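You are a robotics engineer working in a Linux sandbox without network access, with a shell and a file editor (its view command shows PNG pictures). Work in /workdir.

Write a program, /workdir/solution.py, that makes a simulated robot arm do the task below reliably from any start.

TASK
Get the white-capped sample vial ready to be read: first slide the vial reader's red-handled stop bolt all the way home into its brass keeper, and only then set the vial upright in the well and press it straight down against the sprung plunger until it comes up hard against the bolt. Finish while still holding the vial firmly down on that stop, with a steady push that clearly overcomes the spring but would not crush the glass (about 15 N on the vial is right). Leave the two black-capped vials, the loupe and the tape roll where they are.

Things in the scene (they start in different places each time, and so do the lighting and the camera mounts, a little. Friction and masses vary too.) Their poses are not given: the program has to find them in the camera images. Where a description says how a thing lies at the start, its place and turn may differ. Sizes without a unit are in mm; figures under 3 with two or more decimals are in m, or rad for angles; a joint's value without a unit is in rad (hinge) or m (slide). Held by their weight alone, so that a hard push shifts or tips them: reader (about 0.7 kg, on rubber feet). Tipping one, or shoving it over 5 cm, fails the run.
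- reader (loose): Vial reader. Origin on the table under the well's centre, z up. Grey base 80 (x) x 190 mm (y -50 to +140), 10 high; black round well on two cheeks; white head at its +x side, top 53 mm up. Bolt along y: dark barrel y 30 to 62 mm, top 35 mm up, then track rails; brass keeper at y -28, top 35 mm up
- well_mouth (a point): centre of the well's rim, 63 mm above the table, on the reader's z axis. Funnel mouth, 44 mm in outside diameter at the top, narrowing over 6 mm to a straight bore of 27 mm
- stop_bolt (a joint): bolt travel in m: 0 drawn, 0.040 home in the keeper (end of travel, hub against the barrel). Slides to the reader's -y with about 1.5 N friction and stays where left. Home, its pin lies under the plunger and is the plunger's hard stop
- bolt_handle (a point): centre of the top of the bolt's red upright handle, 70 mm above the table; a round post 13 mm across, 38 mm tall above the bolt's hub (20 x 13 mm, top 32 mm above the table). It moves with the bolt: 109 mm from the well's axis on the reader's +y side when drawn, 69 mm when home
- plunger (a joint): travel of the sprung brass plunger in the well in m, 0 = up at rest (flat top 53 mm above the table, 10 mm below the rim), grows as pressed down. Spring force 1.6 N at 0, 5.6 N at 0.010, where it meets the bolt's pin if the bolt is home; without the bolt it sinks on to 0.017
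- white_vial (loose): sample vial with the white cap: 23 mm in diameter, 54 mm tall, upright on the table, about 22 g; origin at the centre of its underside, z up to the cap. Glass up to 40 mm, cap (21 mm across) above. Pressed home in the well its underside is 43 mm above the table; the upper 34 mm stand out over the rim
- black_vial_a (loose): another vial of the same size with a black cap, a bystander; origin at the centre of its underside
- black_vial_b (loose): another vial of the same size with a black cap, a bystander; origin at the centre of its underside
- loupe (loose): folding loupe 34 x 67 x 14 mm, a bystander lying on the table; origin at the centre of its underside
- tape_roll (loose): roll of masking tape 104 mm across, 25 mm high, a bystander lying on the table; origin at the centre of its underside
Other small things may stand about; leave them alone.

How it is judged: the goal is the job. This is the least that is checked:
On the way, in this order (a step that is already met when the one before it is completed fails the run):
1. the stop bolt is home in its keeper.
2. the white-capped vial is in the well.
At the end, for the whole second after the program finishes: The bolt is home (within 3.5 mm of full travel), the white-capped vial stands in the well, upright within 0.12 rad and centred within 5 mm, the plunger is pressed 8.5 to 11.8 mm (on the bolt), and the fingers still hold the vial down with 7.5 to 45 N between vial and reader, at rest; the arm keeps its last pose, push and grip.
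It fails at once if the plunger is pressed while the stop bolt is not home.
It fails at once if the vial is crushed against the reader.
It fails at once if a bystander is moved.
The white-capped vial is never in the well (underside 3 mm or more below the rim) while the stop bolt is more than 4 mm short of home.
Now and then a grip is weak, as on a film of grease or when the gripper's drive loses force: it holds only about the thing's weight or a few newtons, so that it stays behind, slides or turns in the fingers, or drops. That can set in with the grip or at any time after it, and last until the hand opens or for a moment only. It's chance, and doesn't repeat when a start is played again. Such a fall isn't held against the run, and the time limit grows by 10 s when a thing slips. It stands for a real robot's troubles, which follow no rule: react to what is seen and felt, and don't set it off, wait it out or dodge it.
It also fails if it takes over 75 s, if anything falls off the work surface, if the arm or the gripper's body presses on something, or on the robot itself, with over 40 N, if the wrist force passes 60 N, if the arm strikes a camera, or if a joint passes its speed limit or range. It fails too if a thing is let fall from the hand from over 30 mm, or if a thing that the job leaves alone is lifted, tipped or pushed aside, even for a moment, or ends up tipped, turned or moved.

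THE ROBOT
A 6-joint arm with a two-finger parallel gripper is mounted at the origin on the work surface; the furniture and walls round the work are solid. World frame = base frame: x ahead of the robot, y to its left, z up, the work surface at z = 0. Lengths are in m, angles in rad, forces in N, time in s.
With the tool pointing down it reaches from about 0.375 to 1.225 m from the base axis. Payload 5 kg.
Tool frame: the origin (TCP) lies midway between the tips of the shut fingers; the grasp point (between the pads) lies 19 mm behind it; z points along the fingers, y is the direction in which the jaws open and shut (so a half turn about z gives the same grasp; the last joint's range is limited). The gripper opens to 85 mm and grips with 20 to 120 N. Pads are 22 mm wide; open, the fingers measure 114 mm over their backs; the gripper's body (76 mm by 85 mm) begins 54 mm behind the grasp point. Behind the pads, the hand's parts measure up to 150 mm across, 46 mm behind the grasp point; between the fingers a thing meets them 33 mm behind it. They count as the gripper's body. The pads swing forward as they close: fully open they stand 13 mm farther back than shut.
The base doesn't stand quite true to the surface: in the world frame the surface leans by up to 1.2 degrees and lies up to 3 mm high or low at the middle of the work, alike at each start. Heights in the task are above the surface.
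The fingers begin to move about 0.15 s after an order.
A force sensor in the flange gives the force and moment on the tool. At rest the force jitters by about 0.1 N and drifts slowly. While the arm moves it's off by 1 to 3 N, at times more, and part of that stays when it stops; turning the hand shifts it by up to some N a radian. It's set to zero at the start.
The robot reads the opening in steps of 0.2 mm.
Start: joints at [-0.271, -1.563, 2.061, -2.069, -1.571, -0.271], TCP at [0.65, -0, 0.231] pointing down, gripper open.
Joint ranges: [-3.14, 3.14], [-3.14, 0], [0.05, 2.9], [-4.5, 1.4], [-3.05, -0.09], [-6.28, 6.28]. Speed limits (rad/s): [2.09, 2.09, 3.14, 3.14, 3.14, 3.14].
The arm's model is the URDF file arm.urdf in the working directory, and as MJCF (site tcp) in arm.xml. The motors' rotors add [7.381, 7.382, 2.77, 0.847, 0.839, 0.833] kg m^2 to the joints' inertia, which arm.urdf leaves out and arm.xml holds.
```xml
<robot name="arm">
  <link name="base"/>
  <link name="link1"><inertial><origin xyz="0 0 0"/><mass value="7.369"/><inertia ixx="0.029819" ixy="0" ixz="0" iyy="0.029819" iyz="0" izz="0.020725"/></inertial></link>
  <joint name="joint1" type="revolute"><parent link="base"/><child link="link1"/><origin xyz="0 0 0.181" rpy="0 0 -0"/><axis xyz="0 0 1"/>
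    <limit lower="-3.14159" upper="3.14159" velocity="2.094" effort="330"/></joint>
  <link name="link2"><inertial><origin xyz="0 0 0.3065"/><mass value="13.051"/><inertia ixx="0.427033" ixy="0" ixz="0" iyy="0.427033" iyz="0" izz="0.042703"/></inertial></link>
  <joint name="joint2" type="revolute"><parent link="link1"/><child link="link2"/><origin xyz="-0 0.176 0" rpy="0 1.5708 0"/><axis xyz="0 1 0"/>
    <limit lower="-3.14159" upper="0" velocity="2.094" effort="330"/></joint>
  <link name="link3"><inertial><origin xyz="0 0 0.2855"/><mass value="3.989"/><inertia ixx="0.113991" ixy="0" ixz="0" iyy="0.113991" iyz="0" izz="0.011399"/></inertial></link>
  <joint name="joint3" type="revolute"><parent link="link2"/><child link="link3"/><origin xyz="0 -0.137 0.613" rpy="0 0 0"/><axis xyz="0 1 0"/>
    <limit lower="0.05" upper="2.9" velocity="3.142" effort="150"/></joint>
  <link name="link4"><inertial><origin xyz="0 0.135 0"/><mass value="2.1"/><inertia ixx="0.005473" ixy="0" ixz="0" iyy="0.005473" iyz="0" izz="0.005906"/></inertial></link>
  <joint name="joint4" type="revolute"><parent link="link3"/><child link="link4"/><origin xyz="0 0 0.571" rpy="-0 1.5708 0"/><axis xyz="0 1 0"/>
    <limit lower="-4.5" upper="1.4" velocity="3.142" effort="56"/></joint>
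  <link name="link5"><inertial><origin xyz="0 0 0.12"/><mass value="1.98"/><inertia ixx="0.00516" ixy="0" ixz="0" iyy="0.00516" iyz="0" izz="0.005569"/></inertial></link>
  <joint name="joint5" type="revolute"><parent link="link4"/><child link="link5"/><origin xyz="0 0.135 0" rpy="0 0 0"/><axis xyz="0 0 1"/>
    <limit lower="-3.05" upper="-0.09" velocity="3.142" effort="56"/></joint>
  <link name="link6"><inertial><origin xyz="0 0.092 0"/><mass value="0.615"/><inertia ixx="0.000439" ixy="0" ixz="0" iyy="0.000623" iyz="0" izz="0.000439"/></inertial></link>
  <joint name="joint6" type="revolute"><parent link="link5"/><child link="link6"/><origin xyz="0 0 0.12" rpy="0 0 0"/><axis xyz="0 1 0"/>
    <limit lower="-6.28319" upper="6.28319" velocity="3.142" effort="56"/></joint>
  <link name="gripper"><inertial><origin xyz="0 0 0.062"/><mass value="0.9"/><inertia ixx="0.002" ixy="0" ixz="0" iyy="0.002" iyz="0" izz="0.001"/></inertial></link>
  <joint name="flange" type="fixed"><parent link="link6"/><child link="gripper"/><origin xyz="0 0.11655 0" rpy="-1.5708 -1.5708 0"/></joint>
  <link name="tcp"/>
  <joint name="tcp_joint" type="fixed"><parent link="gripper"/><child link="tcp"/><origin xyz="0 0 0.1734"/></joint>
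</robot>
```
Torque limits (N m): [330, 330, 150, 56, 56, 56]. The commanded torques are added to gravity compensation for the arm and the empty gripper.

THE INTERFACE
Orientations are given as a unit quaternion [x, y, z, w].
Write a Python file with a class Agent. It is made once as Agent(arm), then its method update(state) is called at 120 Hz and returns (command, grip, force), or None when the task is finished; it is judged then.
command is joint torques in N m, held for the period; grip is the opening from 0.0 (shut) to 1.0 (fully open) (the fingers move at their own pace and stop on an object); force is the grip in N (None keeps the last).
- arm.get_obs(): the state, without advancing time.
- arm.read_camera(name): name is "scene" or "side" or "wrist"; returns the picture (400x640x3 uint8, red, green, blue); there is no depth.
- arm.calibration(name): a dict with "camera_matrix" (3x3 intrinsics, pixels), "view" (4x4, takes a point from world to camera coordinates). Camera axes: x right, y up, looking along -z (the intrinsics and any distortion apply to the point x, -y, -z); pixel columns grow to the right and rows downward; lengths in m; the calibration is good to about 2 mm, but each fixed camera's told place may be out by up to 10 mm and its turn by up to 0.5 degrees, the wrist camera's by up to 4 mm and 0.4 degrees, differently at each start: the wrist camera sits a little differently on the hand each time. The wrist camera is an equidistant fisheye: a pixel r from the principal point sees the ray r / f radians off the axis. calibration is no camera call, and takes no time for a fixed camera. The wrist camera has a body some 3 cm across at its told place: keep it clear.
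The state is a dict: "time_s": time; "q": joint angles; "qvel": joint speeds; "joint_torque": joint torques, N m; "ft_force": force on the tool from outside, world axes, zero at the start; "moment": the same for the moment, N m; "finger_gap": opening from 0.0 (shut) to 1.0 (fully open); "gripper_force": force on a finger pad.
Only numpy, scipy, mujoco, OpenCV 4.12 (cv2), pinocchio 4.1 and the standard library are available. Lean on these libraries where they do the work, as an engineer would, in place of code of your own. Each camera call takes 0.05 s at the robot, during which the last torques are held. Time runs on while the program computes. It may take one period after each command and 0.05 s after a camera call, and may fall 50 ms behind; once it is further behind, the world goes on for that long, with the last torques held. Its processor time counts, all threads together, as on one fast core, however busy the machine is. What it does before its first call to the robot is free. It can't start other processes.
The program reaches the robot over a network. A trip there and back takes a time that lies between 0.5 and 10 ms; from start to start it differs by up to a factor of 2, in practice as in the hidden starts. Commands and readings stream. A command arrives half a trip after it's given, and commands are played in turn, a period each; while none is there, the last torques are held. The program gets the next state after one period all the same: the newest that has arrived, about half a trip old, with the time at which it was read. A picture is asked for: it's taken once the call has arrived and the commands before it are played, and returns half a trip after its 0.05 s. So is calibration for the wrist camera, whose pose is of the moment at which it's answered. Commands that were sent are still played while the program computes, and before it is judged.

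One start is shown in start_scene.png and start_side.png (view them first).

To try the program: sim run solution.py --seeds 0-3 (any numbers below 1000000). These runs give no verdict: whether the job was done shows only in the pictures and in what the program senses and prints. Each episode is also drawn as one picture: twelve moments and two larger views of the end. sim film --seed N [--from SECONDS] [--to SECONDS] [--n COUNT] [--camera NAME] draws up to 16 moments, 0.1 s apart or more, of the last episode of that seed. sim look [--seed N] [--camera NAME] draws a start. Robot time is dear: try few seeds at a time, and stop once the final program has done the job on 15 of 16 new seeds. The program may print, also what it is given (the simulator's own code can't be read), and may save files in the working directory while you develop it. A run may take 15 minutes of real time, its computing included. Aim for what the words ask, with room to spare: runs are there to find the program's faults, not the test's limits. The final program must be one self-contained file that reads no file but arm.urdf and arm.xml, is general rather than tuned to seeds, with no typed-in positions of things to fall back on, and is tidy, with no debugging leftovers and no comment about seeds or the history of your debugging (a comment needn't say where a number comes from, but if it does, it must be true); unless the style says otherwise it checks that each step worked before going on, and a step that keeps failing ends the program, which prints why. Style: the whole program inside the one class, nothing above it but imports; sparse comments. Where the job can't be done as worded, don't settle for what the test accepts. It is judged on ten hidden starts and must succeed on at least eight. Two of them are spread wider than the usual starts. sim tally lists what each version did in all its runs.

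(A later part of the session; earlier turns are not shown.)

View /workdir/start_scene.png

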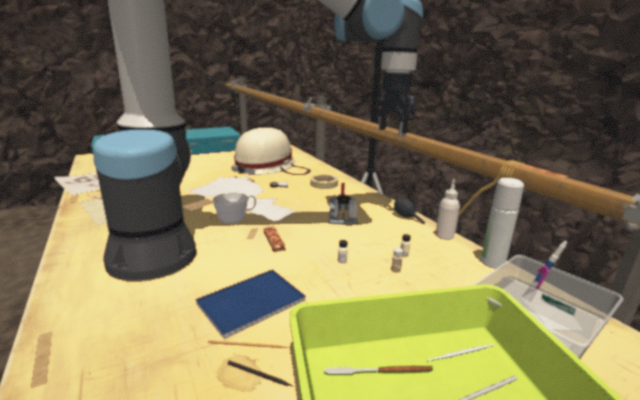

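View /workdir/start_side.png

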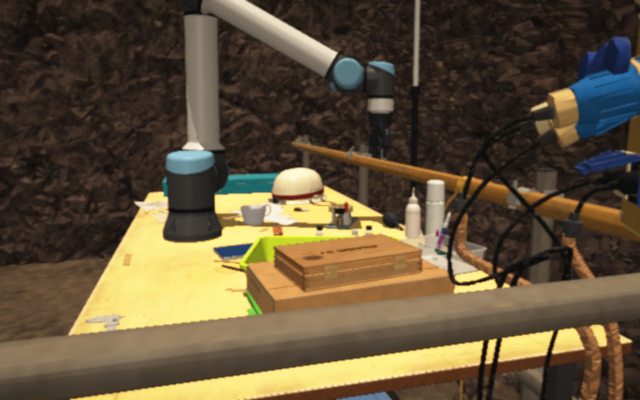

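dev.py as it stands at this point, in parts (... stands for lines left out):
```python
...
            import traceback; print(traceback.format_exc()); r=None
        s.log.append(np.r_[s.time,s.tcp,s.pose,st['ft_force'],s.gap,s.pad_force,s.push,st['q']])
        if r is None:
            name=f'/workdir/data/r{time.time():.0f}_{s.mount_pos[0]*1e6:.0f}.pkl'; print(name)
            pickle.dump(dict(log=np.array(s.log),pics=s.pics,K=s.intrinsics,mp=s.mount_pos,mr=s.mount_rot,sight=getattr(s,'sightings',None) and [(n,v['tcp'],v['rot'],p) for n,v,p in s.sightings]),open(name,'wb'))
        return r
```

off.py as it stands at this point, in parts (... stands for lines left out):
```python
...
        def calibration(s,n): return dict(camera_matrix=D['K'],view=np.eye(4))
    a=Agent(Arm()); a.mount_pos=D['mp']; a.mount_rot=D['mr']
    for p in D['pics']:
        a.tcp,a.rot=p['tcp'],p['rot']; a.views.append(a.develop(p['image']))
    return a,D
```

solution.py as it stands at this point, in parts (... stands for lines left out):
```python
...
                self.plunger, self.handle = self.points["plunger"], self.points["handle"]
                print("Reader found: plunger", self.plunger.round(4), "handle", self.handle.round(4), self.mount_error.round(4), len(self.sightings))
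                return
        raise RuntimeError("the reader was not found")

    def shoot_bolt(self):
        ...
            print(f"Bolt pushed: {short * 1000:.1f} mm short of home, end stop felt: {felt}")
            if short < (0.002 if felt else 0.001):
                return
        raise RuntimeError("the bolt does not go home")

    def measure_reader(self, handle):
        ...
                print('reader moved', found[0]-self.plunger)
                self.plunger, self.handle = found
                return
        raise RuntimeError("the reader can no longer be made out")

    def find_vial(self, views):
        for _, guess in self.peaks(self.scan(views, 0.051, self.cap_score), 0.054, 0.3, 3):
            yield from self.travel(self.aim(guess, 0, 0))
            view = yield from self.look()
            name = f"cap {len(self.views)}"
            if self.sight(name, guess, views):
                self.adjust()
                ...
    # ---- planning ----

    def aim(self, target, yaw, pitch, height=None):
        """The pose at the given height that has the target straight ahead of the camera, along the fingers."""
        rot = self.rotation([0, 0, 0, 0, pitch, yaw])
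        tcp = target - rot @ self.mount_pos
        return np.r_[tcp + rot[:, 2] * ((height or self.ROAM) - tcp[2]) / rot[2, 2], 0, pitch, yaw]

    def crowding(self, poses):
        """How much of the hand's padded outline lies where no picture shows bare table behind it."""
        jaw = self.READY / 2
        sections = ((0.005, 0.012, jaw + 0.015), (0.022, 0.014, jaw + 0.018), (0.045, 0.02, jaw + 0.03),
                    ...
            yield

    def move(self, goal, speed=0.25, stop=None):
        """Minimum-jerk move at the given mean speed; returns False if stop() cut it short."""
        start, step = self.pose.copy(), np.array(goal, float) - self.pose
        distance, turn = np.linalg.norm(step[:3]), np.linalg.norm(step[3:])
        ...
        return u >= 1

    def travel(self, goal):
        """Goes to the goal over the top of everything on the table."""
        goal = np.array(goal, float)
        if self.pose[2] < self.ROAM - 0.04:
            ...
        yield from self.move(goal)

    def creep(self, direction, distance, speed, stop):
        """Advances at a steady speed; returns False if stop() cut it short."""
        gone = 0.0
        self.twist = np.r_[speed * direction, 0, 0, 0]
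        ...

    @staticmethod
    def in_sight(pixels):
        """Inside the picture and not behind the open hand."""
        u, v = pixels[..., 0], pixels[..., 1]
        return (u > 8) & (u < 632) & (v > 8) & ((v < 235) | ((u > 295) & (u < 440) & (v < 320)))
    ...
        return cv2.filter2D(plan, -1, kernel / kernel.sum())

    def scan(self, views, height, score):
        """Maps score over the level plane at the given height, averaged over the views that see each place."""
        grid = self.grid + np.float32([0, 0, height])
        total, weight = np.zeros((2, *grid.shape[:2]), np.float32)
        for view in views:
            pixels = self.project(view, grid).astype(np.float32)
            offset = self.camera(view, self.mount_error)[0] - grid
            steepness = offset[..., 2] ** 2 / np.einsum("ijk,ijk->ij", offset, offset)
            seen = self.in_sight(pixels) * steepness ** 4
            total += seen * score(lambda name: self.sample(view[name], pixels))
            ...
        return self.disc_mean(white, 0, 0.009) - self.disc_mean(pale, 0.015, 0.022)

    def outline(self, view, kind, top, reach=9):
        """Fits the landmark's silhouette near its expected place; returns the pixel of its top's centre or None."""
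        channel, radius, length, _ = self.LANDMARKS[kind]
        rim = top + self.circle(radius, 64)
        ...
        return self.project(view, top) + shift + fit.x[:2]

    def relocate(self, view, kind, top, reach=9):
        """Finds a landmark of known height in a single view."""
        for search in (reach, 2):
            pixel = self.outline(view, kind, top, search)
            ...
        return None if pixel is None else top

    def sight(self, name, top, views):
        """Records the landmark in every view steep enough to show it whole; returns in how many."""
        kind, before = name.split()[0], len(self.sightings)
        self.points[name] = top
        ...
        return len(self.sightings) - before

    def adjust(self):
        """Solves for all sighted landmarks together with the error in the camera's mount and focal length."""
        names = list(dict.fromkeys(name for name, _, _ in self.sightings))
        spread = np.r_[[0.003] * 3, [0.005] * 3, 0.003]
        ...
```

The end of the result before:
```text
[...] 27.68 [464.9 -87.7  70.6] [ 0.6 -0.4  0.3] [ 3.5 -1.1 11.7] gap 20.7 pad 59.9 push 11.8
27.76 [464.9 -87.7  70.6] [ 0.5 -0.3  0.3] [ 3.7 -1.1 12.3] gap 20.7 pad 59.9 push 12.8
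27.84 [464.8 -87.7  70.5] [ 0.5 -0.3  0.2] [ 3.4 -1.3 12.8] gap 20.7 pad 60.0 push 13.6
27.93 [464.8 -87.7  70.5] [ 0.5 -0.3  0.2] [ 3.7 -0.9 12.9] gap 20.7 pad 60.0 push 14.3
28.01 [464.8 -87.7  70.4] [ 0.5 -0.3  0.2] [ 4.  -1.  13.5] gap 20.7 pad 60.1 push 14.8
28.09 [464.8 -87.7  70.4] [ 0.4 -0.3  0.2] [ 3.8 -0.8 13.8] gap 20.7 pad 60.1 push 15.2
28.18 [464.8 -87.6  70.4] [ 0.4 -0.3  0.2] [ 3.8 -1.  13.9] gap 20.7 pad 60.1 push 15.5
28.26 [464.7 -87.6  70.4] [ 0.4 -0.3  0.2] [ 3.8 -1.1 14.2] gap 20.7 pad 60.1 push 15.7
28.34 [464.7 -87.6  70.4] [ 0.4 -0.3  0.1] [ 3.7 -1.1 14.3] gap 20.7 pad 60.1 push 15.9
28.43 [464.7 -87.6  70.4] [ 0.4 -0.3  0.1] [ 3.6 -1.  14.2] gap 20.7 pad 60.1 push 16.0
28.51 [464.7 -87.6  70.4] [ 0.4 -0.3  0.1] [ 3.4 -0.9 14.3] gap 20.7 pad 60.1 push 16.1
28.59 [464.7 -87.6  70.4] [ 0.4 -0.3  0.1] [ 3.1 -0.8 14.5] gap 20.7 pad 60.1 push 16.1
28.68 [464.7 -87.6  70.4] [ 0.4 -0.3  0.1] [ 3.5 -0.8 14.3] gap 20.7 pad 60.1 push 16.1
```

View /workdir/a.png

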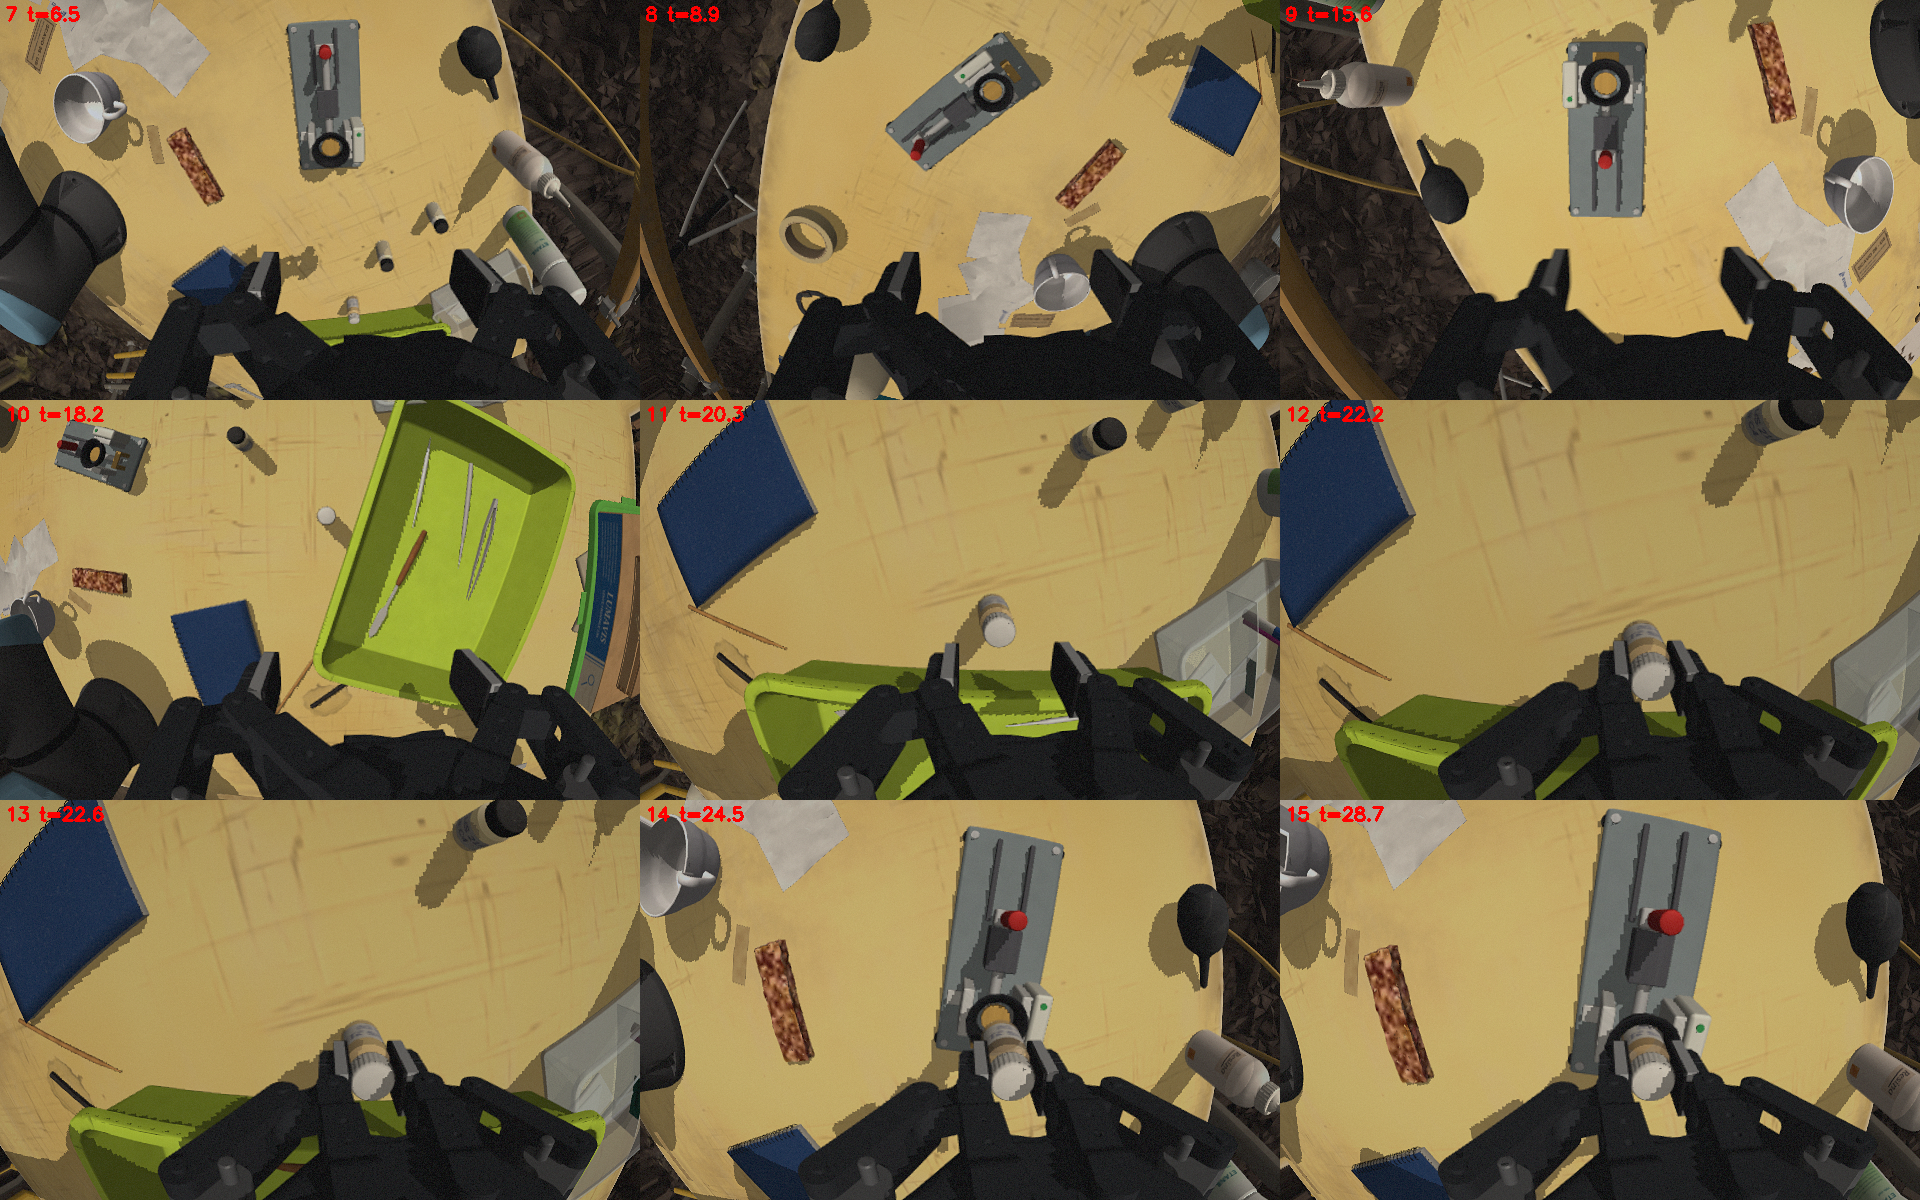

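```bash
cd /workdir; cat > solution.py <<'E'
import cv2
import mujoco
import numpy as np
import pinocchio as pin
from scipy.optimize import least_squares


class Agent:
    """Slides the reader's bolt home, then presses the white-capped vial down onto it.

    The job is a generator that yields once per control period. Poses are
    [x, y, z, roll, pitch, yaw] of the TCP; zero angles point the tool straight down.
    """

    DT = 1 / 120
    DOWN = np.diag([1.0, -1.0, -1.0])
    UP = np.array([0.0, 0.0, 1.0])
    BANDWIDTH = 22.0
    JOINT_SPEED = 0.7 * np.array([2.09, 2.09, 3.14, 3.14, 3.14, 3.14])
    STROKE = 0.085
    ROAM = 0.26  # TCP height that clears everything on the table
    SURVEY = ((0.55, 0.10), (0.42, 0.12), (0.41, -0.12), (0.38, -0.32), (0.53, -0.28), (0.55, -0.10))
    CELL = 0.0025
    HOME = 0.069  # handle to well axis, bolt home
    TIP = 0.026  # TCP above the held vial's underside
    READY = 0.042  # jaw opening round the vial
    GRIP = 60.0
    PRESS = 15.0
    # Landmarks are upright cylinders: colour channel, radius, length, height of the top above the table.
    LANDMARKS = {"plunger": ("yellow", 0.011, 0.0, 0.053),
                 "handle": ("red", 0.0065, 0.038, 0.070),
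                 "cap": ("pale", 0.0105, 0.014, 0.054)}

    def __init__(self, arm):
        self.model = mujoco.MjModel.from_xml_path("arm.xml")
        self.data, self.scratch = mujoco.MjData(self.model), mujoco.MjData(self.model)
        x, y = np.mgrid[0.25:0.8:self.CELL, -0.52:0.38:self.CELL]
        self.grid = np.dstack([x, y, 0 * x]).astype(np.float32)
        self.views, self.sightings, self.points = [], [], {}
        self.plunger = self.handle = self.table = None

        self.arm = arm
        self.force, self.force_zero = np.zeros((2, 3))
        self.sense(arm.get_obs())
        self.pose = np.r_[self.tcp, pin.rpy.matrixToRpy(self.rot @ self.DOWN)]
        self.twist, self.accel, self.integral, self.mean_torque = np.zeros((4, 6))
        self.pressing, self.push = False, 0.0
        self.held_torque = None
        self.opening = self.STROKE

        calibration = arm.calibration("wrist")
        self.intrinsics = np.array(calibration["camera_matrix"])
        camera = np.linalg.inv(calibration["view"])
        self.mount_pos = self.rot.T @ (camera[:3, 3] - self.tcp)
        self.mount_rot = self.rot.T @ camera[:3, :3] @ self.DOWN
        self.mount_error = np.zeros(7)
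        self.job = self.run()

    def update(self, state):
        self.sense(state)
        try:
            next(self.job)
        except StopIteration:
            return None
        except RuntimeError as reason:
            self.say(f"giving up: {reason}")
            return None
        torque = self.servo() if self.held_torque is None else self.held_torque
        return torque, self.opening / self.STROKE, self.GRIP

    def say(self, text):
        print(f"{self.time:5.1f} s  {text}")

    # ---- the job ----

    def run(self):
        yield from self.look()
        yield from self.survey()
        yield from self.find_reader()
        yield from self.shoot_bolt()
        views = self.views
        for _ in range(4):
            if (yield from self.fetch(views)) and (yield from self.press_home()):
                return
            self.opening = self.STROKE
            yield from self.travel(np.r_[self.pose[:2], self.ROAM - 0.02, 0, 0, self.pose[5]])
            if (yield from self.vial_in_well()) and (yield from self.regrip()) and (yield from self.press_home()):
                return
            views = yield from self.survey()
        raise RuntimeError("the vial keeps getting away")

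    def survey(self):
        first = len(self.views)
        for x, y in self.SURVEY:
            yield from self.travel([x, y, self.ROAM, 0, 0, 0])
            yield from self.look()
        return self.views[first:]

    def find_reader(self):
        wells = self.peaks(self.scan(self.views, 0.056, self.well_score), 0.053, 0.1, 8)
        handles = self.peaks(self.scan(self.views, 0.055, self.handle_score), 0.070, 0.1, 8)
        pairs = [(a * b, well, handle) for a, well in wells for b, handle in handles
                 if 0.06 < np.hypot(*(well - handle)[:2]) < 0.12]
        for _, well, handle in sorted(pairs, key=lambda pair: -pair[0])[:2]:
            # Turned and tilted views show up the error in the camera's mount.
            for yaw in (1.1, -1.1):
                yield from self.travel(self.aim(0.6 * well + 0.4 * handle, yaw, 0.3))
                yield from self.look()
            self.sightings = []
            if min(self.sight("plunger", well, self.views), self.sight("handle", handle, self.views)) >= 2:
                self.adjust()
                self.plunger, self.handle = self.points["plunger"], self.points["handle"]
                self.say(f"reader found, plunger at {self.plunger.round(4)}, handle at {self.handle.round(4)}")
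                return
        raise RuntimeError("the reader was not found")

    def shoot_bolt(self):
        """Pushes the handle with the side of the shut fingers, well above the hub and the barrel."""
        standoff = 0.0065 + 0.011
        for _ in range(3):
            along = np.r_[(self.plunger - self.handle)[:2], 0]
            along /= np.linalg.norm(along)
            yaw = np.arctan2(along[1], along[0])
            start = self.handle - 0.022 * self.UP - (standoff + 0.008) * along
            home = np.r_[self.plunger[:2], start[2]] - (self.HOME + standoff) * along
            self.opening = 0.0
            yield from self.travel(np.r_[start + 0.04 * self.UP, 0, 0, yaw])
            if not (yield from self.lower(start[2])):
                raise RuntimeError("blocked on the way down beside the bolt's handle")
            yield from self.tare()
            yield from self.move(np.r_[home - 0.003 * along, 0, 0, yaw], 0.03, lambda: -self.load() @ along > 7)
            # The reader itself slides at a few newtons, so the end stop is only a small rise over the bolt's drag.
            limit = max(self.pad_force, 0.6) + 0.45
            felt = not (yield from self.creep(along, 0.0055, 0.004, lambda: self.pad_force > limit))
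            handle = np.r_[(self.tcp + standoff * along)[:2], self.handle[2]]
            yield from self.shift(-0.006 * along)
            yield from self.shift(0.05 * self.UP)
            self.opening = self.STROKE
            moved = yield from self.measure_reader(handle)
            short = np.hypot(*(self.handle - self.plunger)[:2]) - self.HOME
            self.say(f"bolt {short * 1000:.1f} mm from home, stop felt: {felt}, reader moved {moved * 1000:.1f} mm")
            if short < (0.0015 if felt else 0.001):
                return
        raise RuntimeError("the bolt does not go home")

    def measure_reader(self, handle):
        """Updates the plunger and the handle from close by; returns how far the well has moved."""
        for shift in (0, -0.03, 0.03):
            yield from self.move(self.aim(0.6 * self.plunger + 0.4 * handle + [shift, 0, 0], self.pose[5], 0, 0.21))
            view = yield from self.look()
            found = self.relocate(view, "plunger", self.plunger, 14), self.relocate(view, "handle", handle, 14)
            if found[0] is not None and found[1] is not None:
                moved = np.linalg.norm(found[0] - self.plunger)
                self.plunger, self.handle = found
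                return moved
        raise RuntimeError("the reader can no longer be made out")

    def vial_in_well(self):
        yield from self.move(self.aim(self.plunger, self.pose[5], 0))
        view = yield from self.look()
        plunger = self.relocate(view, "plunger", self.plunger, 12)
        if plunger is not None:
            self.plunger = plunger
            return False
        pixels = self.project(view, self.plunger + 0.054 * self.UP + self.circle(0.006))
        return self.white(lambda name: self.sample(view[name], pixels[None])).mean() > 0.6

    def fetch(self, views):
        """Finds the vial and brings it to the well, held from above; False if it got away."""
        scores = self.scan(views, 0.051, self.cap_score) * self.off_reader()
        for _, guess in self.peaks(scores, 0.054, 0.3, 3):
            yield from self.travel(self.aim(guess, 0, 0))
            view = yield from self.look()
            cap, name = self.relocate(view, "cap", guess), f"cap {len(self.views)}"
            if cap is not None:
                self.sight(name, cap, [seen for seen in views if seen is not view] + [view])
                self.adjust()
                if abs(self.points[name][2] - self.plunger[2]) < 0.014:
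                    return (yield from self.pick(name)) and (yield from self.carry())
        self.say("the white-capped vial was not found")
        return False

    def pick(self, name):
        grasp = self.points[name] - (0.054 - self.TIP) * self.UP
        yaw = self.clear_yaw(grasp, 0.0)
        self.opening = self.READY
        yield from self.travel(np.r_[grasp + 0.07 * self.UP, 0, 0, yaw])
        for _ in range(4):
            view = yield from self.look()
            if self.sight(name, self.points[name], [view]):
                self.adjust()
            self.table = self.points[name] - 0.054 * self.UP
            grasp = self.table + self.TIP * self.UP
            self.say(f"vial stands at {self.table.round(4)}, gripping at yaw {yaw:.2f}")
            yield from self.move(np.r_[grasp[:2], self.pose[2:]])
            if not (yield from self.lower(grasp[2])):
                self.say("blocked on the way down round the vial")
                return False
            if (yield from self.close()):
                yield from self.shift(0.010 * self.UP, 0.025)
                slid = yield from self.slide()
                if abs(slid) < 0.002 and self.gripping():
                    return True
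                self.say(f"the vial slid {slid * 1000:.0f} mm on lifting")
                yield from self.lower(grasp[2], 3)
            yield from self.release()
            yield from self.shift(0.07 * self.UP)
            cap = self.relocate((yield from self.look()), "cap", self.points[name], 14)
            if cap is None:
                return False
            name = f"cap {len(self.views)}"
            self.points[name] = cap
        raise RuntimeError("the vial cannot be gripped firmly")

    def carry(self):
        """Takes the held vial over the well by the lowest clear way, and down into its mouth."""
        above = self.plunger + (self.TIP + 0.034) * self.UP
        yaw = self.clear_yaw(above, self.pose[5])
        way = np.linspace(self.pose, np.r_[above, 0, 0, yaw], 12)
        heights = above[2] + np.array([0, 0.04, 0.08, 0.12])
        costs = [self.crowding(np.c_[way[:, :2], [height] * len(way), way[:, 3:]]).max() for height in heights]
        way[:, 2] = heights[np.argmin(costs + 1000 * heights)]
        for goal in (way[0], way[-1], np.r_[above, 0, 0, yaw]):
            yield from self.move(goal, 0.15, lambda: not self.holding())
            if not self.holding():
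                self.say("the vial fell on the way")
                return False
        self.hang = yield from self.slide()
        self.say(f"over the well, the vial has slid {self.hang * 1000:.1f} mm")
        return self.holding()

    def press_home(self):
        for _ in range(5):
            depth, firm = yield from self.press()
            if firm:
                self.say(f"done: holding {self.load()[2]:.1f} N, plunger down about {depth * 1000:.1f} mm")
                self.held_torque = self.mean_torque.copy()
                yield from self.wait(0.03)
                return True
            self.say(f"no firm press: {self.load()[2]:.1f} N at a depth of {depth * 1000:.1f} mm")
            self.pressing, self.push = False, 0.0
            if not self.holding():
                yield from self.release()
                return False
            if depth < -0.002:
                yield from self.put_back()
                return False
            yield from self.move(np.r_[self.pose[:2], self.plunger[2] + self.TIP - 0.002, self.pose[3:]], 0.03)
            yield from self.release()
            if not (yield from self.regrip()):
                return False
        raise RuntimeError("the vial cannot be held down on the stop")

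    def press(self):
        """Returns how far the hand went down past the plunger's rest, and whether it now holds the vial on the stop."""
        rest = self.plunger[2] + self.TIP + self.hang
        floor = self.plunger[2] + 0.0125  # fingertips just clear of the rim
        if self.pose[2] > rest + 0.015:
            yield from self.lower(rest + 0.014)
        yield from self.tare()
        self.pressing, self.integral = True, np.zeros(6)
        yield from self.creep(-self.UP, 0.06, 0.012, lambda: self.load()[2] > 8 or self.tcp[2] < floor)
        record = []
        while self.tcp[2] > floor and self.load()[2] < 30 and 0.0055 < rest - self.tcp[2] < 0.015 and len(record) < 480:
            self.push = np.clip(self.push + 8 * (self.PRESS - self.load()[2]) * self.DT, 0, 25)
            record.append((self.tcp[2], self.load()[2]))
            heights, loads = np.transpose(record[-60:])
            if len(record) > 60 and np.ptp(heights) < 0.0004 and np.abs(loads - self.PRESS).max() < 2:
                return rest - self.tcp[2], self.gripping()
            yield
        return rest - self.tcp[2], False

    def regrip(self):
        """Takes a fresh grip on the vial as it stands in the well."""
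        grasp = self.plunger + self.TIP * self.UP
        self.opening, self.hang = self.READY, 0.0
        if self.pose[2] > grasp[2] + 0.02:
            yield from self.travel(np.r_[grasp + 0.045 * self.UP, 0, 0, self.clear_yaw(grasp, self.pose[5])])
            if not (yield from self.lower(grasp[2])):
                return False
        yield from self.move(np.r_[grasp, self.pose[3:]], 0.03)
        for _ in range(3):
            if (yield from self.close()):
                # Take the vial off the plunger, so that the force is zeroed on nothing.
                yield from self.shift(0.003 * self.UP, 0.02)
                return True
            yield from self.release()
        return False

    def put_back(self):
        self.say("the vial does not enter the well; setting it down to measure again")
        yield from self.shift(0.03 * self.UP)
        yield from self.move(np.r_[self.table[:2], self.pose[2:]], 0.15)
        yield from self.lower(self.table[2] + self.TIP + self.hang, 4)
        yield from self.release()

    # ---- the hand ----

    def holding(self):
        return 0.014 < self.gap < 0.028

    def gripping(self):
        return self.holding() and self.pad_force > 0.5 * self.GRIP

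    def close(self):
        self.opening = 0.0
        yield from self.wait(0.65)
        if not self.gripping():
            self.say(f"poor grip: {self.pad_force:.0f} N at {self.gap * 1000:.0f} mm")
            return False
        self.neck = self.find_neck((yield from self.look()))
        return True

    def release(self):
        self.opening = self.READY
        yield from self.wait(0.55)

    def slide(self):
        """How far the vial has slid out of the fingers since they closed."""
        return self.find_neck((yield from self.look())) - self.neck

    # ---- planning ----

    def aim(self, target, yaw, pitch, height=ROAM):
        """The pose at the given height that has the target straight ahead of the camera, along the fingers."""
        rot = self.rotation([0, 0, 0, 0, pitch, yaw])
        tcp = target - rot @ self.mount_pos
        return np.r_[tcp + rot[:, 2] * (height - tcp[2]) / rot[2, 2], 0, pitch, yaw]

    def crowding(self, poses):
        """How much of the hand's padded outline lies where no picture shows bare table behind it."""
        jaw = self.READY / 2
        sections = ((0.005, 0.012, jaw + 0.015), (0.022, 0.014, jaw + 0.018), (0.045, 0.02, jaw + 0.03),
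                    (0.065, 0.02, 0.072), (0.085, 0.038, 0.07), (0.11, 0.038, 0.05), (0.16, 0.045, 0.045))
        ring = self.circle(1.0, 24)
        square = ring / np.abs(ring).max(axis=1, keepdims=True)
        points, weights = [], []
        for margin, weight in ((0.0, 9), (0.008, 3), (0.018, 1)):
            parts = [square * [x + margin, y + margin, 0] - [0, 0, back] for back, x, y in sections]
            parts = np.vstack(parts + [self.mount_pos + ring * (0.02 + margin) + [0, 0, 0.015]])
            points.append(parts[np.hypot(parts[:, 0], parts[:, 1]) > 0.03])
            weights += [weight] * len(points[-1])
        points = np.array([pose[:3] + np.vstack(points) @ self.rotation(pose).T for pose in poses])
        free = np.zeros(points.shape[:2], bool)
        for view in self.views:
            if view["open"]:
                pixels = self.project(view, points)
                free |= self.in_sight(pixels) & (np.abs(self.sample(view["yellow"], pixels) - 1) < 0.35)
        return ~free @ np.array(weights)

    def clear_yaw(self, position, preferred):
        yaws = np.r_[preferred, np.linspace(-np.pi, np.pi, 25)]
        costs = self.crowding([np.r_[position, 0, 0, yaw] for yaw in yaws])
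        return yaws[np.argmin(costs + 8 * np.abs(yaws - preferred))]

    def joint_time(self, start, step, samples=12):
        """The shortest duration that keeps the joints slow enough on this straight move."""
        data, jac, path = self.scratch, np.zeros((6, 6)), []
        data.qpos[:] = self.data.qpos
        for pose in np.linspace(start, start + step, samples + 1):
            rot = self.rotation(pose)
            for _ in range(3):
                mujoco.mj_kinematics(self.model, data)
                mujoco.mj_comPos(self.model, data)
                mujoco.mj_jacSite(self.model, data, jac[:3], jac[3:], 0)
                error = np.r_[pose[:3] - data.site_xpos[0], pin.log3(rot @ data.site_xmat[0].reshape(3, 3).T)]
                data.qpos += np.linalg.solve(jac, error)
            low, high = self.model.jnt_range.T
            if np.abs(error).max() > 0.003 or np.minimum(data.qpos - low, high - data.qpos).min() < 0.03:
                raise RuntimeError(f"the arm cannot reach {pose.round(2)}")
            path.append(data.qpos.copy())
        return 1.875 * samples * (np.abs(np.diff(path, axis=0)) / self.JOINT_SPEED).max()

    # ---- motion ----

    def sense(self, state):
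        self.time = state["time_s"]
        self.gap = state["finger_gap"] * self.STROKE
        self.pad_force = state["gripper_force"]
        self.force += 0.25 * (np.array(state["ft_force"]) - self.force)
        self.data.qpos[:], self.data.qvel[:] = state["q"], state["qvel"]
        mujoco.mj_forward(self.model, self.data)
        self.tcp = self.data.site_xpos[0].copy()
        self.rot = self.data.site_xmat[0].reshape(3, 3).copy()

    def rotation(self, pose):
        return pin.rpy.rpyToMatrix(np.array(pose[3:], float)) @ self.DOWN

    def servo(self):
        jac, jac_dot, mass = np.zeros((3, 6, 6))
        mujoco.mj_jacSite(self.model, self.data, jac[:3], jac[3:], 0)
        mujoco.mj_jacDot(self.model, self.data, jac_dot[:3], jac_dot[3:], self.tcp, self.model.site_bodyid[0])
        mujoco.mj_fullM(self.model, self.data, mass)
        if self.pressing:
            # Give way to side loads, so that the funnel and the bore guide the vial.
            side = self.load()[:2]
            self.pose[:2] += 0.002 * (side - np.clip(side, -1.5, 1.5)) * self.DT
        error = np.r_[self.pose[:3] - self.tcp, pin.log3(self.rotation(self.pose) @ self.rot.T)]
        if not self.pressing:
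            self.integral = np.clip(self.integral + (4 * error - 0.5 * self.integral) * self.DT, -0.002, 0.002)
        w, speed = self.BANDWIDTH, self.data.qvel
        accel = self.accel + w * w * (error + self.integral) + 1.6 * w * (self.twist - jac @ speed)
        torque = mass @ np.linalg.solve(jac, accel - jac_dot @ speed) - self.push * jac[2]
        self.mean_torque += 0.05 * (torque - self.mean_torque)
        return torque

    def wait(self, seconds):
        end = self.time + seconds
        while self.time < end:
            yield

    def move(self, goal, speed=0.25, stop=None):
        """Minimum-jerk move at the given mean speed; returns False if stop() cut it short."""
        yield
        start, step = self.pose.copy(), np.array(goal, float) - self.pose
        distance, turn = np.linalg.norm(step[:3]), np.linalg.norm(step[3:])
        duration = max(0.1, distance / speed, 2.1 * distance ** 0.5, 0.8 * turn ** 0.5, self.joint_time(start, step))
        last, u, rate, whole = self.time, 0.0, 1.0, True
        while u < 1 and rate > 0:
            # An early stop runs the clock down over a moment rather than halting dead.
            whole = whole and not (stop and stop())
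            braking = 0.0 if whole else max(1.5, 10 * np.linalg.norm(self.twist[:3])) * duration / max(distance, 0.01) / 2
            elapsed, last = self.time - last, self.time
            rate = max(0.0, rate - braking * elapsed)
            u = min(1.0, u + rate * elapsed / duration)
            self.pose = start + step * u ** 3 * (10 - 15 * u + 6 * u * u)
            direction = np.r_[step[:3], pin.rpy.computeRpyJacobian(self.pose[3:], pin.WORLD) @ step[3:]]
            slope, bend = 30 * (u - u * u) ** 2 / duration, 60 * (u - u * u) * (1 - 2 * u) / duration ** 2
            self.twist = direction * slope * rate
            self.accel = direction * (bend * rate ** 2 - slope * braking * (rate > 0))
            yield
        self.twist, self.accel = np.zeros((2, 6))
        return whole

    def shift(self, offset, speed=0.25):
        yield from self.move(self.pose + np.r_[offset, 0, 0, 0], speed)

    def travel(self, goal):
        """Goes to the goal over the top of everything on the table."""
        goal = np.array(goal, float)
        if self.pose[2] < self.ROAM - 0.04:
            yield from self.move(np.r_[self.pose[:2], self.ROAM - 0.02, self.pose[3:]])
        if goal[2] < self.ROAM - 0.04:
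            yield from self.move(np.r_[goal[:2], self.ROAM - 0.02, goal[3:]])
        yield from self.move(goal)

    def lower(self, height, limit=6):
        yield from self.wait(0.1)
        self.force_zero = self.force.copy()
        return (yield from self.move(np.r_[self.pose[:2], height, self.pose[3:]], 0.05, lambda: self.load()[2] > limit))

    def creep(self, direction, distance, speed, stop):
        """Advances at a steady speed; returns False if stop() cut it short."""
        gone = 0.0
        self.twist = np.r_[speed * direction, 0, 0, 0]
        while gone < distance and not stop():
            self.pose = self.pose + self.twist * self.DT
            gone += speed * self.DT
            yield
        self.twist = np.zeros(6)
        return gone >= distance

    def tare(self):
        yield from self.wait(0.15)
        readings = []
        for _ in range(20):
            readings.append(self.force.copy())
            yield
        self.force_zero = np.mean(readings, axis=0)

    def load(self):
        return self.force - self.force_zero

    # ---- vision ----

    def look(self):
        yield from self.wait(0.12)
        # The last torques are held through the picture and the computing after it, so send neutral ones.
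        self.held_torque = np.zeros(6)
        yield
        self.views.append(self.develop(self.arm.read_camera("wrist")))
        self.held_torque = None
        return self.views[-1]

    def develop(self, image):
        """Colour channels that change little between light and shadow, scaled so that the table reads 1."""
        r, g, b = cv2.split(cv2.GaussianBlur(image.astype(np.float32), (0, 0), 0.8))
        yellow = (r + g - 2 * b) / (r + g + 2 * b + 40)
        coloured = yellow[20:230:4, 40:600:4] > 0.1

        def scaled(channel):
            return channel / np.median(channel[20:230:4, 40:600:4][coloured])

        return {"tcp": self.tcp, "rot": self.rot, "open": self.gap > 0.9 * self.STROKE,
                "yellow": scaled(yellow), "pale": 1 - scaled(yellow), "light": scaled(r + g), "blue": scaled(b),
                "red": (r - g - 0.4 * np.maximum(g - b, 0)) / (r + g + 20)}

    def project(self, view, points, error=None):
        error = self.mount_error if error is None else error
        p = (points - self.eye(view, error)) @ (view["rot"] @ self.mount_rot @ pin.exp3(error[3:6]))
        off_axis = np.hypot(p[..., 0], p[..., 1]) + 1e-9
        scale = (1 + error[6]) * self.intrinsics[0, 0] * np.arctan2(off_axis, p[..., 2]) / off_axis
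        return p[..., :2] * scale[..., None] + self.intrinsics[:2, 2]

    def eye(self, view, error):
        return view["tcp"] + view["rot"] @ (self.mount_pos + error[:3])

    @staticmethod
    def sample(channel, pixels):
        return cv2.remap(channel, pixels.astype(np.float32), None, cv2.INTER_LINEAR, borderMode=cv2.BORDER_REPLICATE)

    @staticmethod
    def in_sight(pixels):
        """Inside the picture and not behind the open hand."""
        u, v = pixels[..., 0], pixels[..., 1]
        return (u > 8) & (u < 632) & (v > 8) & ((v < 235) | ((u > 295) & (u < 440) & (v < 320)))

    @staticmethod
    def circle(radius, count=32):
        angle = np.linspace(0, 2 * np.pi, count, endpoint=False)
        return radius * np.c_[np.cos(angle), np.sin(angle), np.zeros(count)]

    def disc_mean(self, plan, inner, outer):
        reach = int(outer / self.CELL)
        radius = self.CELL * np.hypot(*np.mgrid[-reach:reach + 1, -reach:reach + 1])
        kernel = ((radius >= inner) & (radius <= outer)).astype(np.float32)
        return cv2.filter2D(plan, -1, kernel / kernel.sum())

    def scan(self, views, height, score):
        """Maps score over the level plane at the given height, averaged over the views that see each place."""
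        grid = self.grid + np.float32([0, 0, height])
        total, weight = np.zeros((2, *grid.shape[:2]), np.float32)
        for view in views:
            pixels = self.project(view, grid).astype(np.float32)
            offset = self.eye(view, self.mount_error) - grid
            steepness = offset[..., 2] ** 2 / np.einsum("ijk,ijk->ij", offset, offset)
            seen = self.in_sight(pixels) * steepness ** 4
            total += seen * score(lambda name: self.sample(view[name], pixels))
            weight += seen
        return total / (weight + 0.3)

    def peaks(self, scores, height, floor, count):
        tops = np.argwhere((scores == cv2.dilate(scores, np.ones((15, 15)))) & (scores > floor))
        tops = sorted(map(tuple, tops), key=lambda cell: -scores[cell])[:count]
        return [(scores[cell], self.grid[cell] + height * self.UP) for cell in tops]

    def off_reader(self):
        x, y = (self.handle - self.plunger)[:2] / np.hypot(*(self.handle - self.plunger)[:2])
        across, along = np.moveaxis((self.grid - self.plunger)[..., :2] @ [[y, x], [-x, y]], -1, 0)
        return (np.abs(across) > 0.046) | (np.abs(along - 0.045) > 0.101)

    def handle_score(self, plan):
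        red = np.clip(plan("red") * 5 - 0.1, 0, 1)
        return self.disc_mean(red, 0, 0.005) - self.disc_mean(red, 0.012, 0.02)

    def well_score(self, plan):
        light = plan("light")
        core, ring = self.disc_mean(light, 0, 0.007), self.disc_mean(light, 0.015, 0.020)
        brass = np.clip(self.disc_mean(plan("yellow"), 0, 0.007), 0, 1)
        return brass * np.clip((core - ring) / (core + ring + 0.05), 0, 1)

    @staticmethod
    def colourless(plan):
        return np.clip(plan("pale") * 1.4 - 0.2, 0, 1)

    def white(self, plan):
        return self.colourless(plan) * np.clip(plan("blue") * 4 - 1.6, 0, 1)

    def cap_score(self, plan):
        return self.disc_mean(self.white(plan), 0, 0.009) - self.disc_mean(self.colourless(plan), 0.015, 0.022)

    def find_neck(self, view):
        """Where, along the tool axis, the held vial's tan shoulder meets its white cap."""
        depth = self.TIP - 0.040 + np.arange(-0.018, 0.024, 0.0005)
        line = np.stack(np.broadcast_arrays(0.011, np.linspace(-0.004, 0.002, 5)[:, None], depth), axis=-1)
        profile = self.sample(view["yellow"], self.project(view, view["tcp"] + line @ view["rot"].T)).mean(axis=0)
        edge = np.correlate(np.clip(profile, 0, 0.7), np.r_[[-1 / 20] * 20, [1 / 8] * 8])
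        return depth[20 + np.argmax(edge)]

    def outline(self, view, kind, top, reach=9):
        """Fits the landmark's silhouette near its expected place; returns the pixel of its top's centre or None."""
        channel, radius, length, _ = self.LANDMARKS[kind]
        rim = top + self.circle(radius, 64)
        rim = self.project(view, np.r_[rim, rim - length * self.UP])
        normals = self.circle(1.0)[:, :2]
        edge = rim[np.argmax(normals @ rim.T, axis=1)]
        if not self.in_sight(edge).all():
            return None
        shifts = np.mgrid[-reach:reach + 1, -reach:reach + 1].reshape(2, -1).T
        inner, outer = (self.sample(view[channel], shifts[:, None] + edge + side * normals) for side in (-1.5, 1.5))
        full = 0.15 if channel == "red" else 0.6
        shift = shifts[np.argmax(np.clip(inner - outer, -full, full).mean(axis=1))]
        steps = np.arange(-3, 3.1, 0.25)
        profile = self.sample(view[channel], (edge + shift)[:, None] + normals[:, None] * steps[:, None])
        fall = profile[:, :-6] - profile[:, 6:]
        weight = np.clip(fall - 0.6 * fall.max(axis=1, keepdims=True), 0, None) + 1e-9
        found = weight @ steps[3:-3] / weight.sum(axis=1)
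        good = fall.max(axis=1) > 0.25 * full
        if good.mean() < 0.75:
            return None
        design = np.c_[normals, np.ones(len(normals))][good]
        fit = least_squares(lambda x: design @ x - found[good], np.zeros(3), lambda x: design.copy(),
                            loss="soft_l1", f_scale=0.3)
        if np.mean(np.abs(fit.fun) < 0.9) < 0.75 or abs(fit.x[2]) > 1.5:
            return None
        return self.project(view, top) + shift + fit.x[:2]

    def relocate(self, view, kind, top, reach=9):
        """Finds a landmark of known height in a single view."""
        pixel = self.outline(view, kind, top, reach)
        if pixel is None:
            return None
        return np.r_[least_squares(lambda xy: self.project(view, np.r_[xy, top[2]]) - pixel, top[:2]).x, top[2]]

    def sight(self, name, top, views):
        """Records the landmark in every view steep enough to show it whole; returns in how many."""
        kind, before = name.split()[0], len(self.sightings)
        self.points[name] = top
        for view in views:
            offset = self.eye(view, self.mount_error) - top
            if np.hypot(*offset[:2]) < offset[2] * (1.0 if kind == "handle" else 0.62):
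                pixel = self.outline(view, kind, top)
                if pixel is not None:
                    self.sightings.append((name, view, pixel))
        return len(self.sightings) - before

    def adjust(self):
        """Solves for all sighted landmarks together with the error in the camera's mount and focal length."""
        names = list(dict.fromkeys(name for name, _, _ in self.sightings))
        spread = np.r_[[0.003] * 3, [0.005] * 3, 0.003]
        heights = np.array([self.LANDMARKS[name.split()[0]][3] for name in names])

        def residuals(x):
            points = dict(zip(names, x[7:].reshape(-1, 3)))
            misses = [self.project(view, points[name], x[:7]) - pixel for name, view, pixel in self.sightings]
            return np.r_[np.ravel(misses) / 0.3, x[:7] / spread, (x[9::3] - heights) / 0.01]

        guess = np.r_[self.mount_error, np.ravel([self.points[name] for name in names])]
        fit = least_squares(residuals, guess, loss="soft_l1", x_scale=0.001, ftol=1e-3, max_nfev=15)
        self.mount_error = fit.x[:7]
        self.points.update(zip(names, fit.x[7:].reshape(-1, 3)))
E
cat > dev.py <<'E'
import pickle, time, os
import numpy as np; np.set_printoptions(precision=4,suppress=True,linewidth=200)
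exec(open('/workdir/solution.py').read())
Base = Agent
class Agent(Base):
    def __init__(s, arm):
        s.log=[]; s.pics=[]
        super().__init__(arm)
    def develop(s,image):
        s.pics.append(dict(tcp=s.tcp,rot=s.rot,image=image,t=s.time,gap=s.gap,err=s.mount_error.copy()))
        return super().develop(image)
    def adjust(s):
        super().adjust()
        print('   ba',s.mount_error*1e3,' '.join('%s%.1f'%(n[0],np.hypot(*(s.project(v,s.points[n])-p))) for n,v,p in s.sightings))
    def find_neck(s,v):
        r=super().find_neck(v); print('   neck %.4f gap %.4f pad %.0f'%(r,s.gap,s.pad_force)); return r
    def crowding(s,p):
        r=super().crowding(p); print('   crowd',r.min(),r.max(),end=''); return r
    def tamper(s,r): return r
    def update(s, st):
        try: r = super().update(st)
        except Exception:
            import traceback; print(traceback.format_exc()); r=None
        s.log.append(np.r_[s.time,s.tcp,s.pose,st['ft_force'],s.gap,s.pad_force,s.push,st['q']])
        if r is None:
            name=f'/workdir/data/r{time.time():.0f}_{s.mount_pos[0]*1e6:.0f}.pkl'; print(name)
            pickle.dump(dict(log=np.array(s.log),pics=s.pics,K=s.intrinsics,mp=s.mount_pos,mr=s.mount_rot,plunger=s.plunger,handle=s.handle,err=s.mount_error),open(name,'wb'))
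            return r
        return s.tamper(r)
E
sed -i "s/a.tcp,a.rot=p\['tcp'\],p\['rot'\];/a.tcp,a.rot,a.gap=p['tcp'],p['rot'],p['gap'];/" off.py
sim run dev.py --seeds 4,7,9,14 2>&1
```

```text
seed 4: ran (32.27 s, 0.12 s of it while the program computed)
  peaks (forces smoothed over 0.04 s; joint_speed as a share of its limit): {'wrist_N': 17.76, 'joint_speed': 0.7}
  printed:
       ba [ 0.0274  0.6383 -2.2787  1.158  -0.2599  2.1559 -0.9298] p0.1 p0.1 p0.3 p0.1 p0.1 p0.3 p0.1 h0.4 h0.1 h0.1 h0.1 h0.2 h0.1
      9.8 s  reader found, plunger at [0.5655 0.0421 0.0516], handle at [0.5939 0.1411 0.0704]
     16.5 s  bolt -0.2 mm from home, stop felt: True, reader moved 0.3 mm
       ba [-0.1365  0.6335 -2.3966  1.5958 -0.2879  2.3095 -0.8434] p0.1 p0.1 p0.3 p0.1 p0.1 p0.3 p0.1 h0.4 h0.1 h0.1 h0.1 h0.2 h0.1 c0.1 c0.1 c0.1 c0.1
       crowd 20 187   ba [-0.7811  0.7296 -2.7179  3.579  -0.6894  2.2396 -0.0804] p0.1 p0.1 p0.2 p0.0 p0.1 p0.3 p0.0 h0.4 h0.1 h0.1 h0.1 h0.1 h0.1 c0.1 c0.1 c0.1 c0.1 c0.1
     21.1 s  vial stands at [ 0.6063 -0.2675 -0.0031], gripping at yaw 0.79
       neck -0.0185 gap 0.0207 pad 59
       neck -0.0185 gap 0.0207 pad 59
       crowd 0 13   crowd 0 377   crowd 21 660   crowd 279 885   crowd 760 1277   neck -0.0175 gap 0.0207 pad 59
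     27.2 s  over the well, the vial has slid 1.0 mm
     30.9 s  done: holding 14.9 N, plunger down about 9.6 mm
    /workdir/data/r1799214770_68656.pkl
seed 7: ran (34.92 s, 0.13 s of it while the program computed)
  peaks (forces smoothed over 0.04 s; joint_speed as a share of its limit): {'wrist_N': 16.93, 'joint_speed': 0.7}
  printed:
       ba [ 0.721   1.36    0.5011  3.033  -0.5706  2.102  -0.2483] p0.1 p0.1 p0.1 p0.1 h0.2 h0.1 h0.1 h0.1
      9.9 s  reader found, plunger at [0.4116 0.1191 0.0552], handle at [0.4408 0.2212 0.0732]
     16.8 s  bolt 0.5 mm from home, stop felt: True, reader moved 0.4 mm
       ba [ 0.6946  1.407   0.4309  3.0038 -0.7734  2.3571 -0.2176] p0.1 p0.1 p0.1 p0.1 h0.2 h0.1 h0.1 h0.1 c0.0 c0.1 c0.1
       crowd 5 182   ba [-0.7958  1.9272 -0.2305  6.1964 -2.632   2.3716 -0.3857] p0.1 p0.1 p0.1 p0.1 h0.3 h0.1 h0.2 h0.0 c0.2 c0.1 c0.1 c0.1
     22.8 s  vial stands at [ 0.5359 -0.3516 -0.0015], gripping at yaw 1.83
       neck -0.0195 gap 0.0207 pad 59
       neck -0.0190 gap 0.0207 pad 59
       crowd 104 338   crowd 0 172   crowd 56 362   crowd 382 753   crowd 826 1220   neck -0.0190 gap 0.0207 pad 59
     30.0 s  over the well, the vial has slid 0.5 mm
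     33.6 s  done: holding 15.2 N, plunger down about 8.4 mm
    /workdir/data/r1799214773_68654.pkl
seed 9: ran (31.53 s, 0.14 s of it while the program computed)
  peaks (forces smoothed over 0.04 s; joint_speed as a share of its limit): {'wrist_N': 17.35, 'joint_speed': 0.69}
  printed:
       ba [-0.0123 -0.7524 -0.065  -1.3256 -2.0954 -1.2132  0.1331] p0.1 p0.1 p0.1 p0.1 p0.1 p0.0 h0.1 h0.1 h0.0
      9.8 s  reader found, plunger at [0.5774 0.0448 0.0535], handle at [0.5776 0.1466 0.0717]
     16.2 s  bolt 0.1 mm from home, stop felt: True, reader moved 0.2 mm
       ba [-0.0107 -0.6853  0.0431 -1.2533 -2.2254 -1.4937  0.1601] p0.1 p0.1 p0.1 p0.1 p0.1 p0.0 h0.1 h0.0 h0.0 c0.1 c0.1 c0.0
       crowd 0 0   ba [-0.3755 -0.7565 -0.0557 -0.1923 -2.0334 -1.3989  0.2493] p0.1 p0.1 p0.1 p0.1 p0.1 p0.1 h0.1 h0.1 h0.1 c0.1 c0.1 c0.0 c0.0
     20.8 s  vial stands at [ 0.4033 -0.1541  0.0028], gripping at yaw 0.00
       neck -0.0190 gap 0.0207 pad 59
       neck -0.0190 gap 0.0207 pad 59
       crowd 0 76   crowd 0 24   crowd 30 146   crowd 268 529   crowd 641 1033   neck -0.0180 gap 0.0207 pad 59
     26.5 s  over the well, the vial has slid 1.0 mm
     30.2 s  done: holding 15.1 N, plunger down about 9.6 mm
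    /workdir/data/r1799214768_68656.pkl
seed 14: ran (30.04 s, 0.15 s of it while the program computed)
  peaks (forces smoothed over 0.04 s; joint_speed as a share of its limit): {'wrist_N': 16.13, 'joint_speed': 0.65}
  printed:
       ba [ 1.8927 -0.7661  0.6555  0.4219  2.4458 -0.8935  0.3342] p0.1 p0.1 p0.1 p0.1 p0.1 p0.1 h0.1 h0.1 h0.1 h0.1
      9.8 s  reader found, plunger at [0.4876 0.0706 0.0533], handle at [0.4257 0.1522 0.0727]
     16.2 s  bolt 0.1 mm from home, stop felt: True, reader moved 0.1 mm
       ba [ 1.5653 -0.5041  0.7427  1.2412  1.6946 -1.0443  0.0659] p0.2 p0.2 p0.2 p0.1 p0.1 p0.1 h0.1 h0.1 h0.1 h0.1 c0.1 c0.1 c0.1 c0.2 c0.1
       crowd 0 0   ba [ 1.2468 -0.5168  0.5655  2.2254  1.733  -0.98    0.2637] p0.2 p0.2 p0.2 p0.1 p0.1 p0.1 h0.1 h0.1 h0.1 h0.1 c0.1 c0.1 c0.0 c0.2 c0.1 c0.0
     19.8 s  vial stands at [ 0.5529 -0.1215 -0.0002], gripping at yaw 0.00
       neck -0.0185 gap 0.0207 pad 59
       neck -0.0185 gap 0.0207 pad 59
       crowd 0 16   crowd 0 13   crowd 13 94   crowd 198 525   crowd 574 951   neck -0.0155 gap 0.0204 pad 61
     25.2 s  over the well, the vial has slid 3.0 mm
     28.7 s  done: holding 15.0 N, plunger down about 8.5 mm
    /workdir/data/r1799214766_68644.pkl
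seed 4 drawn, picture: /workdir/pics/film_11_4.png
seed 7 drawn, picture: /workdir/pics/film_11_7.png
seed 9 drawn, picture: /workdir/pics/film_11_9.png
seed 14 drawn, picture: /workdir/pics/film_11_14.png
4 run
```

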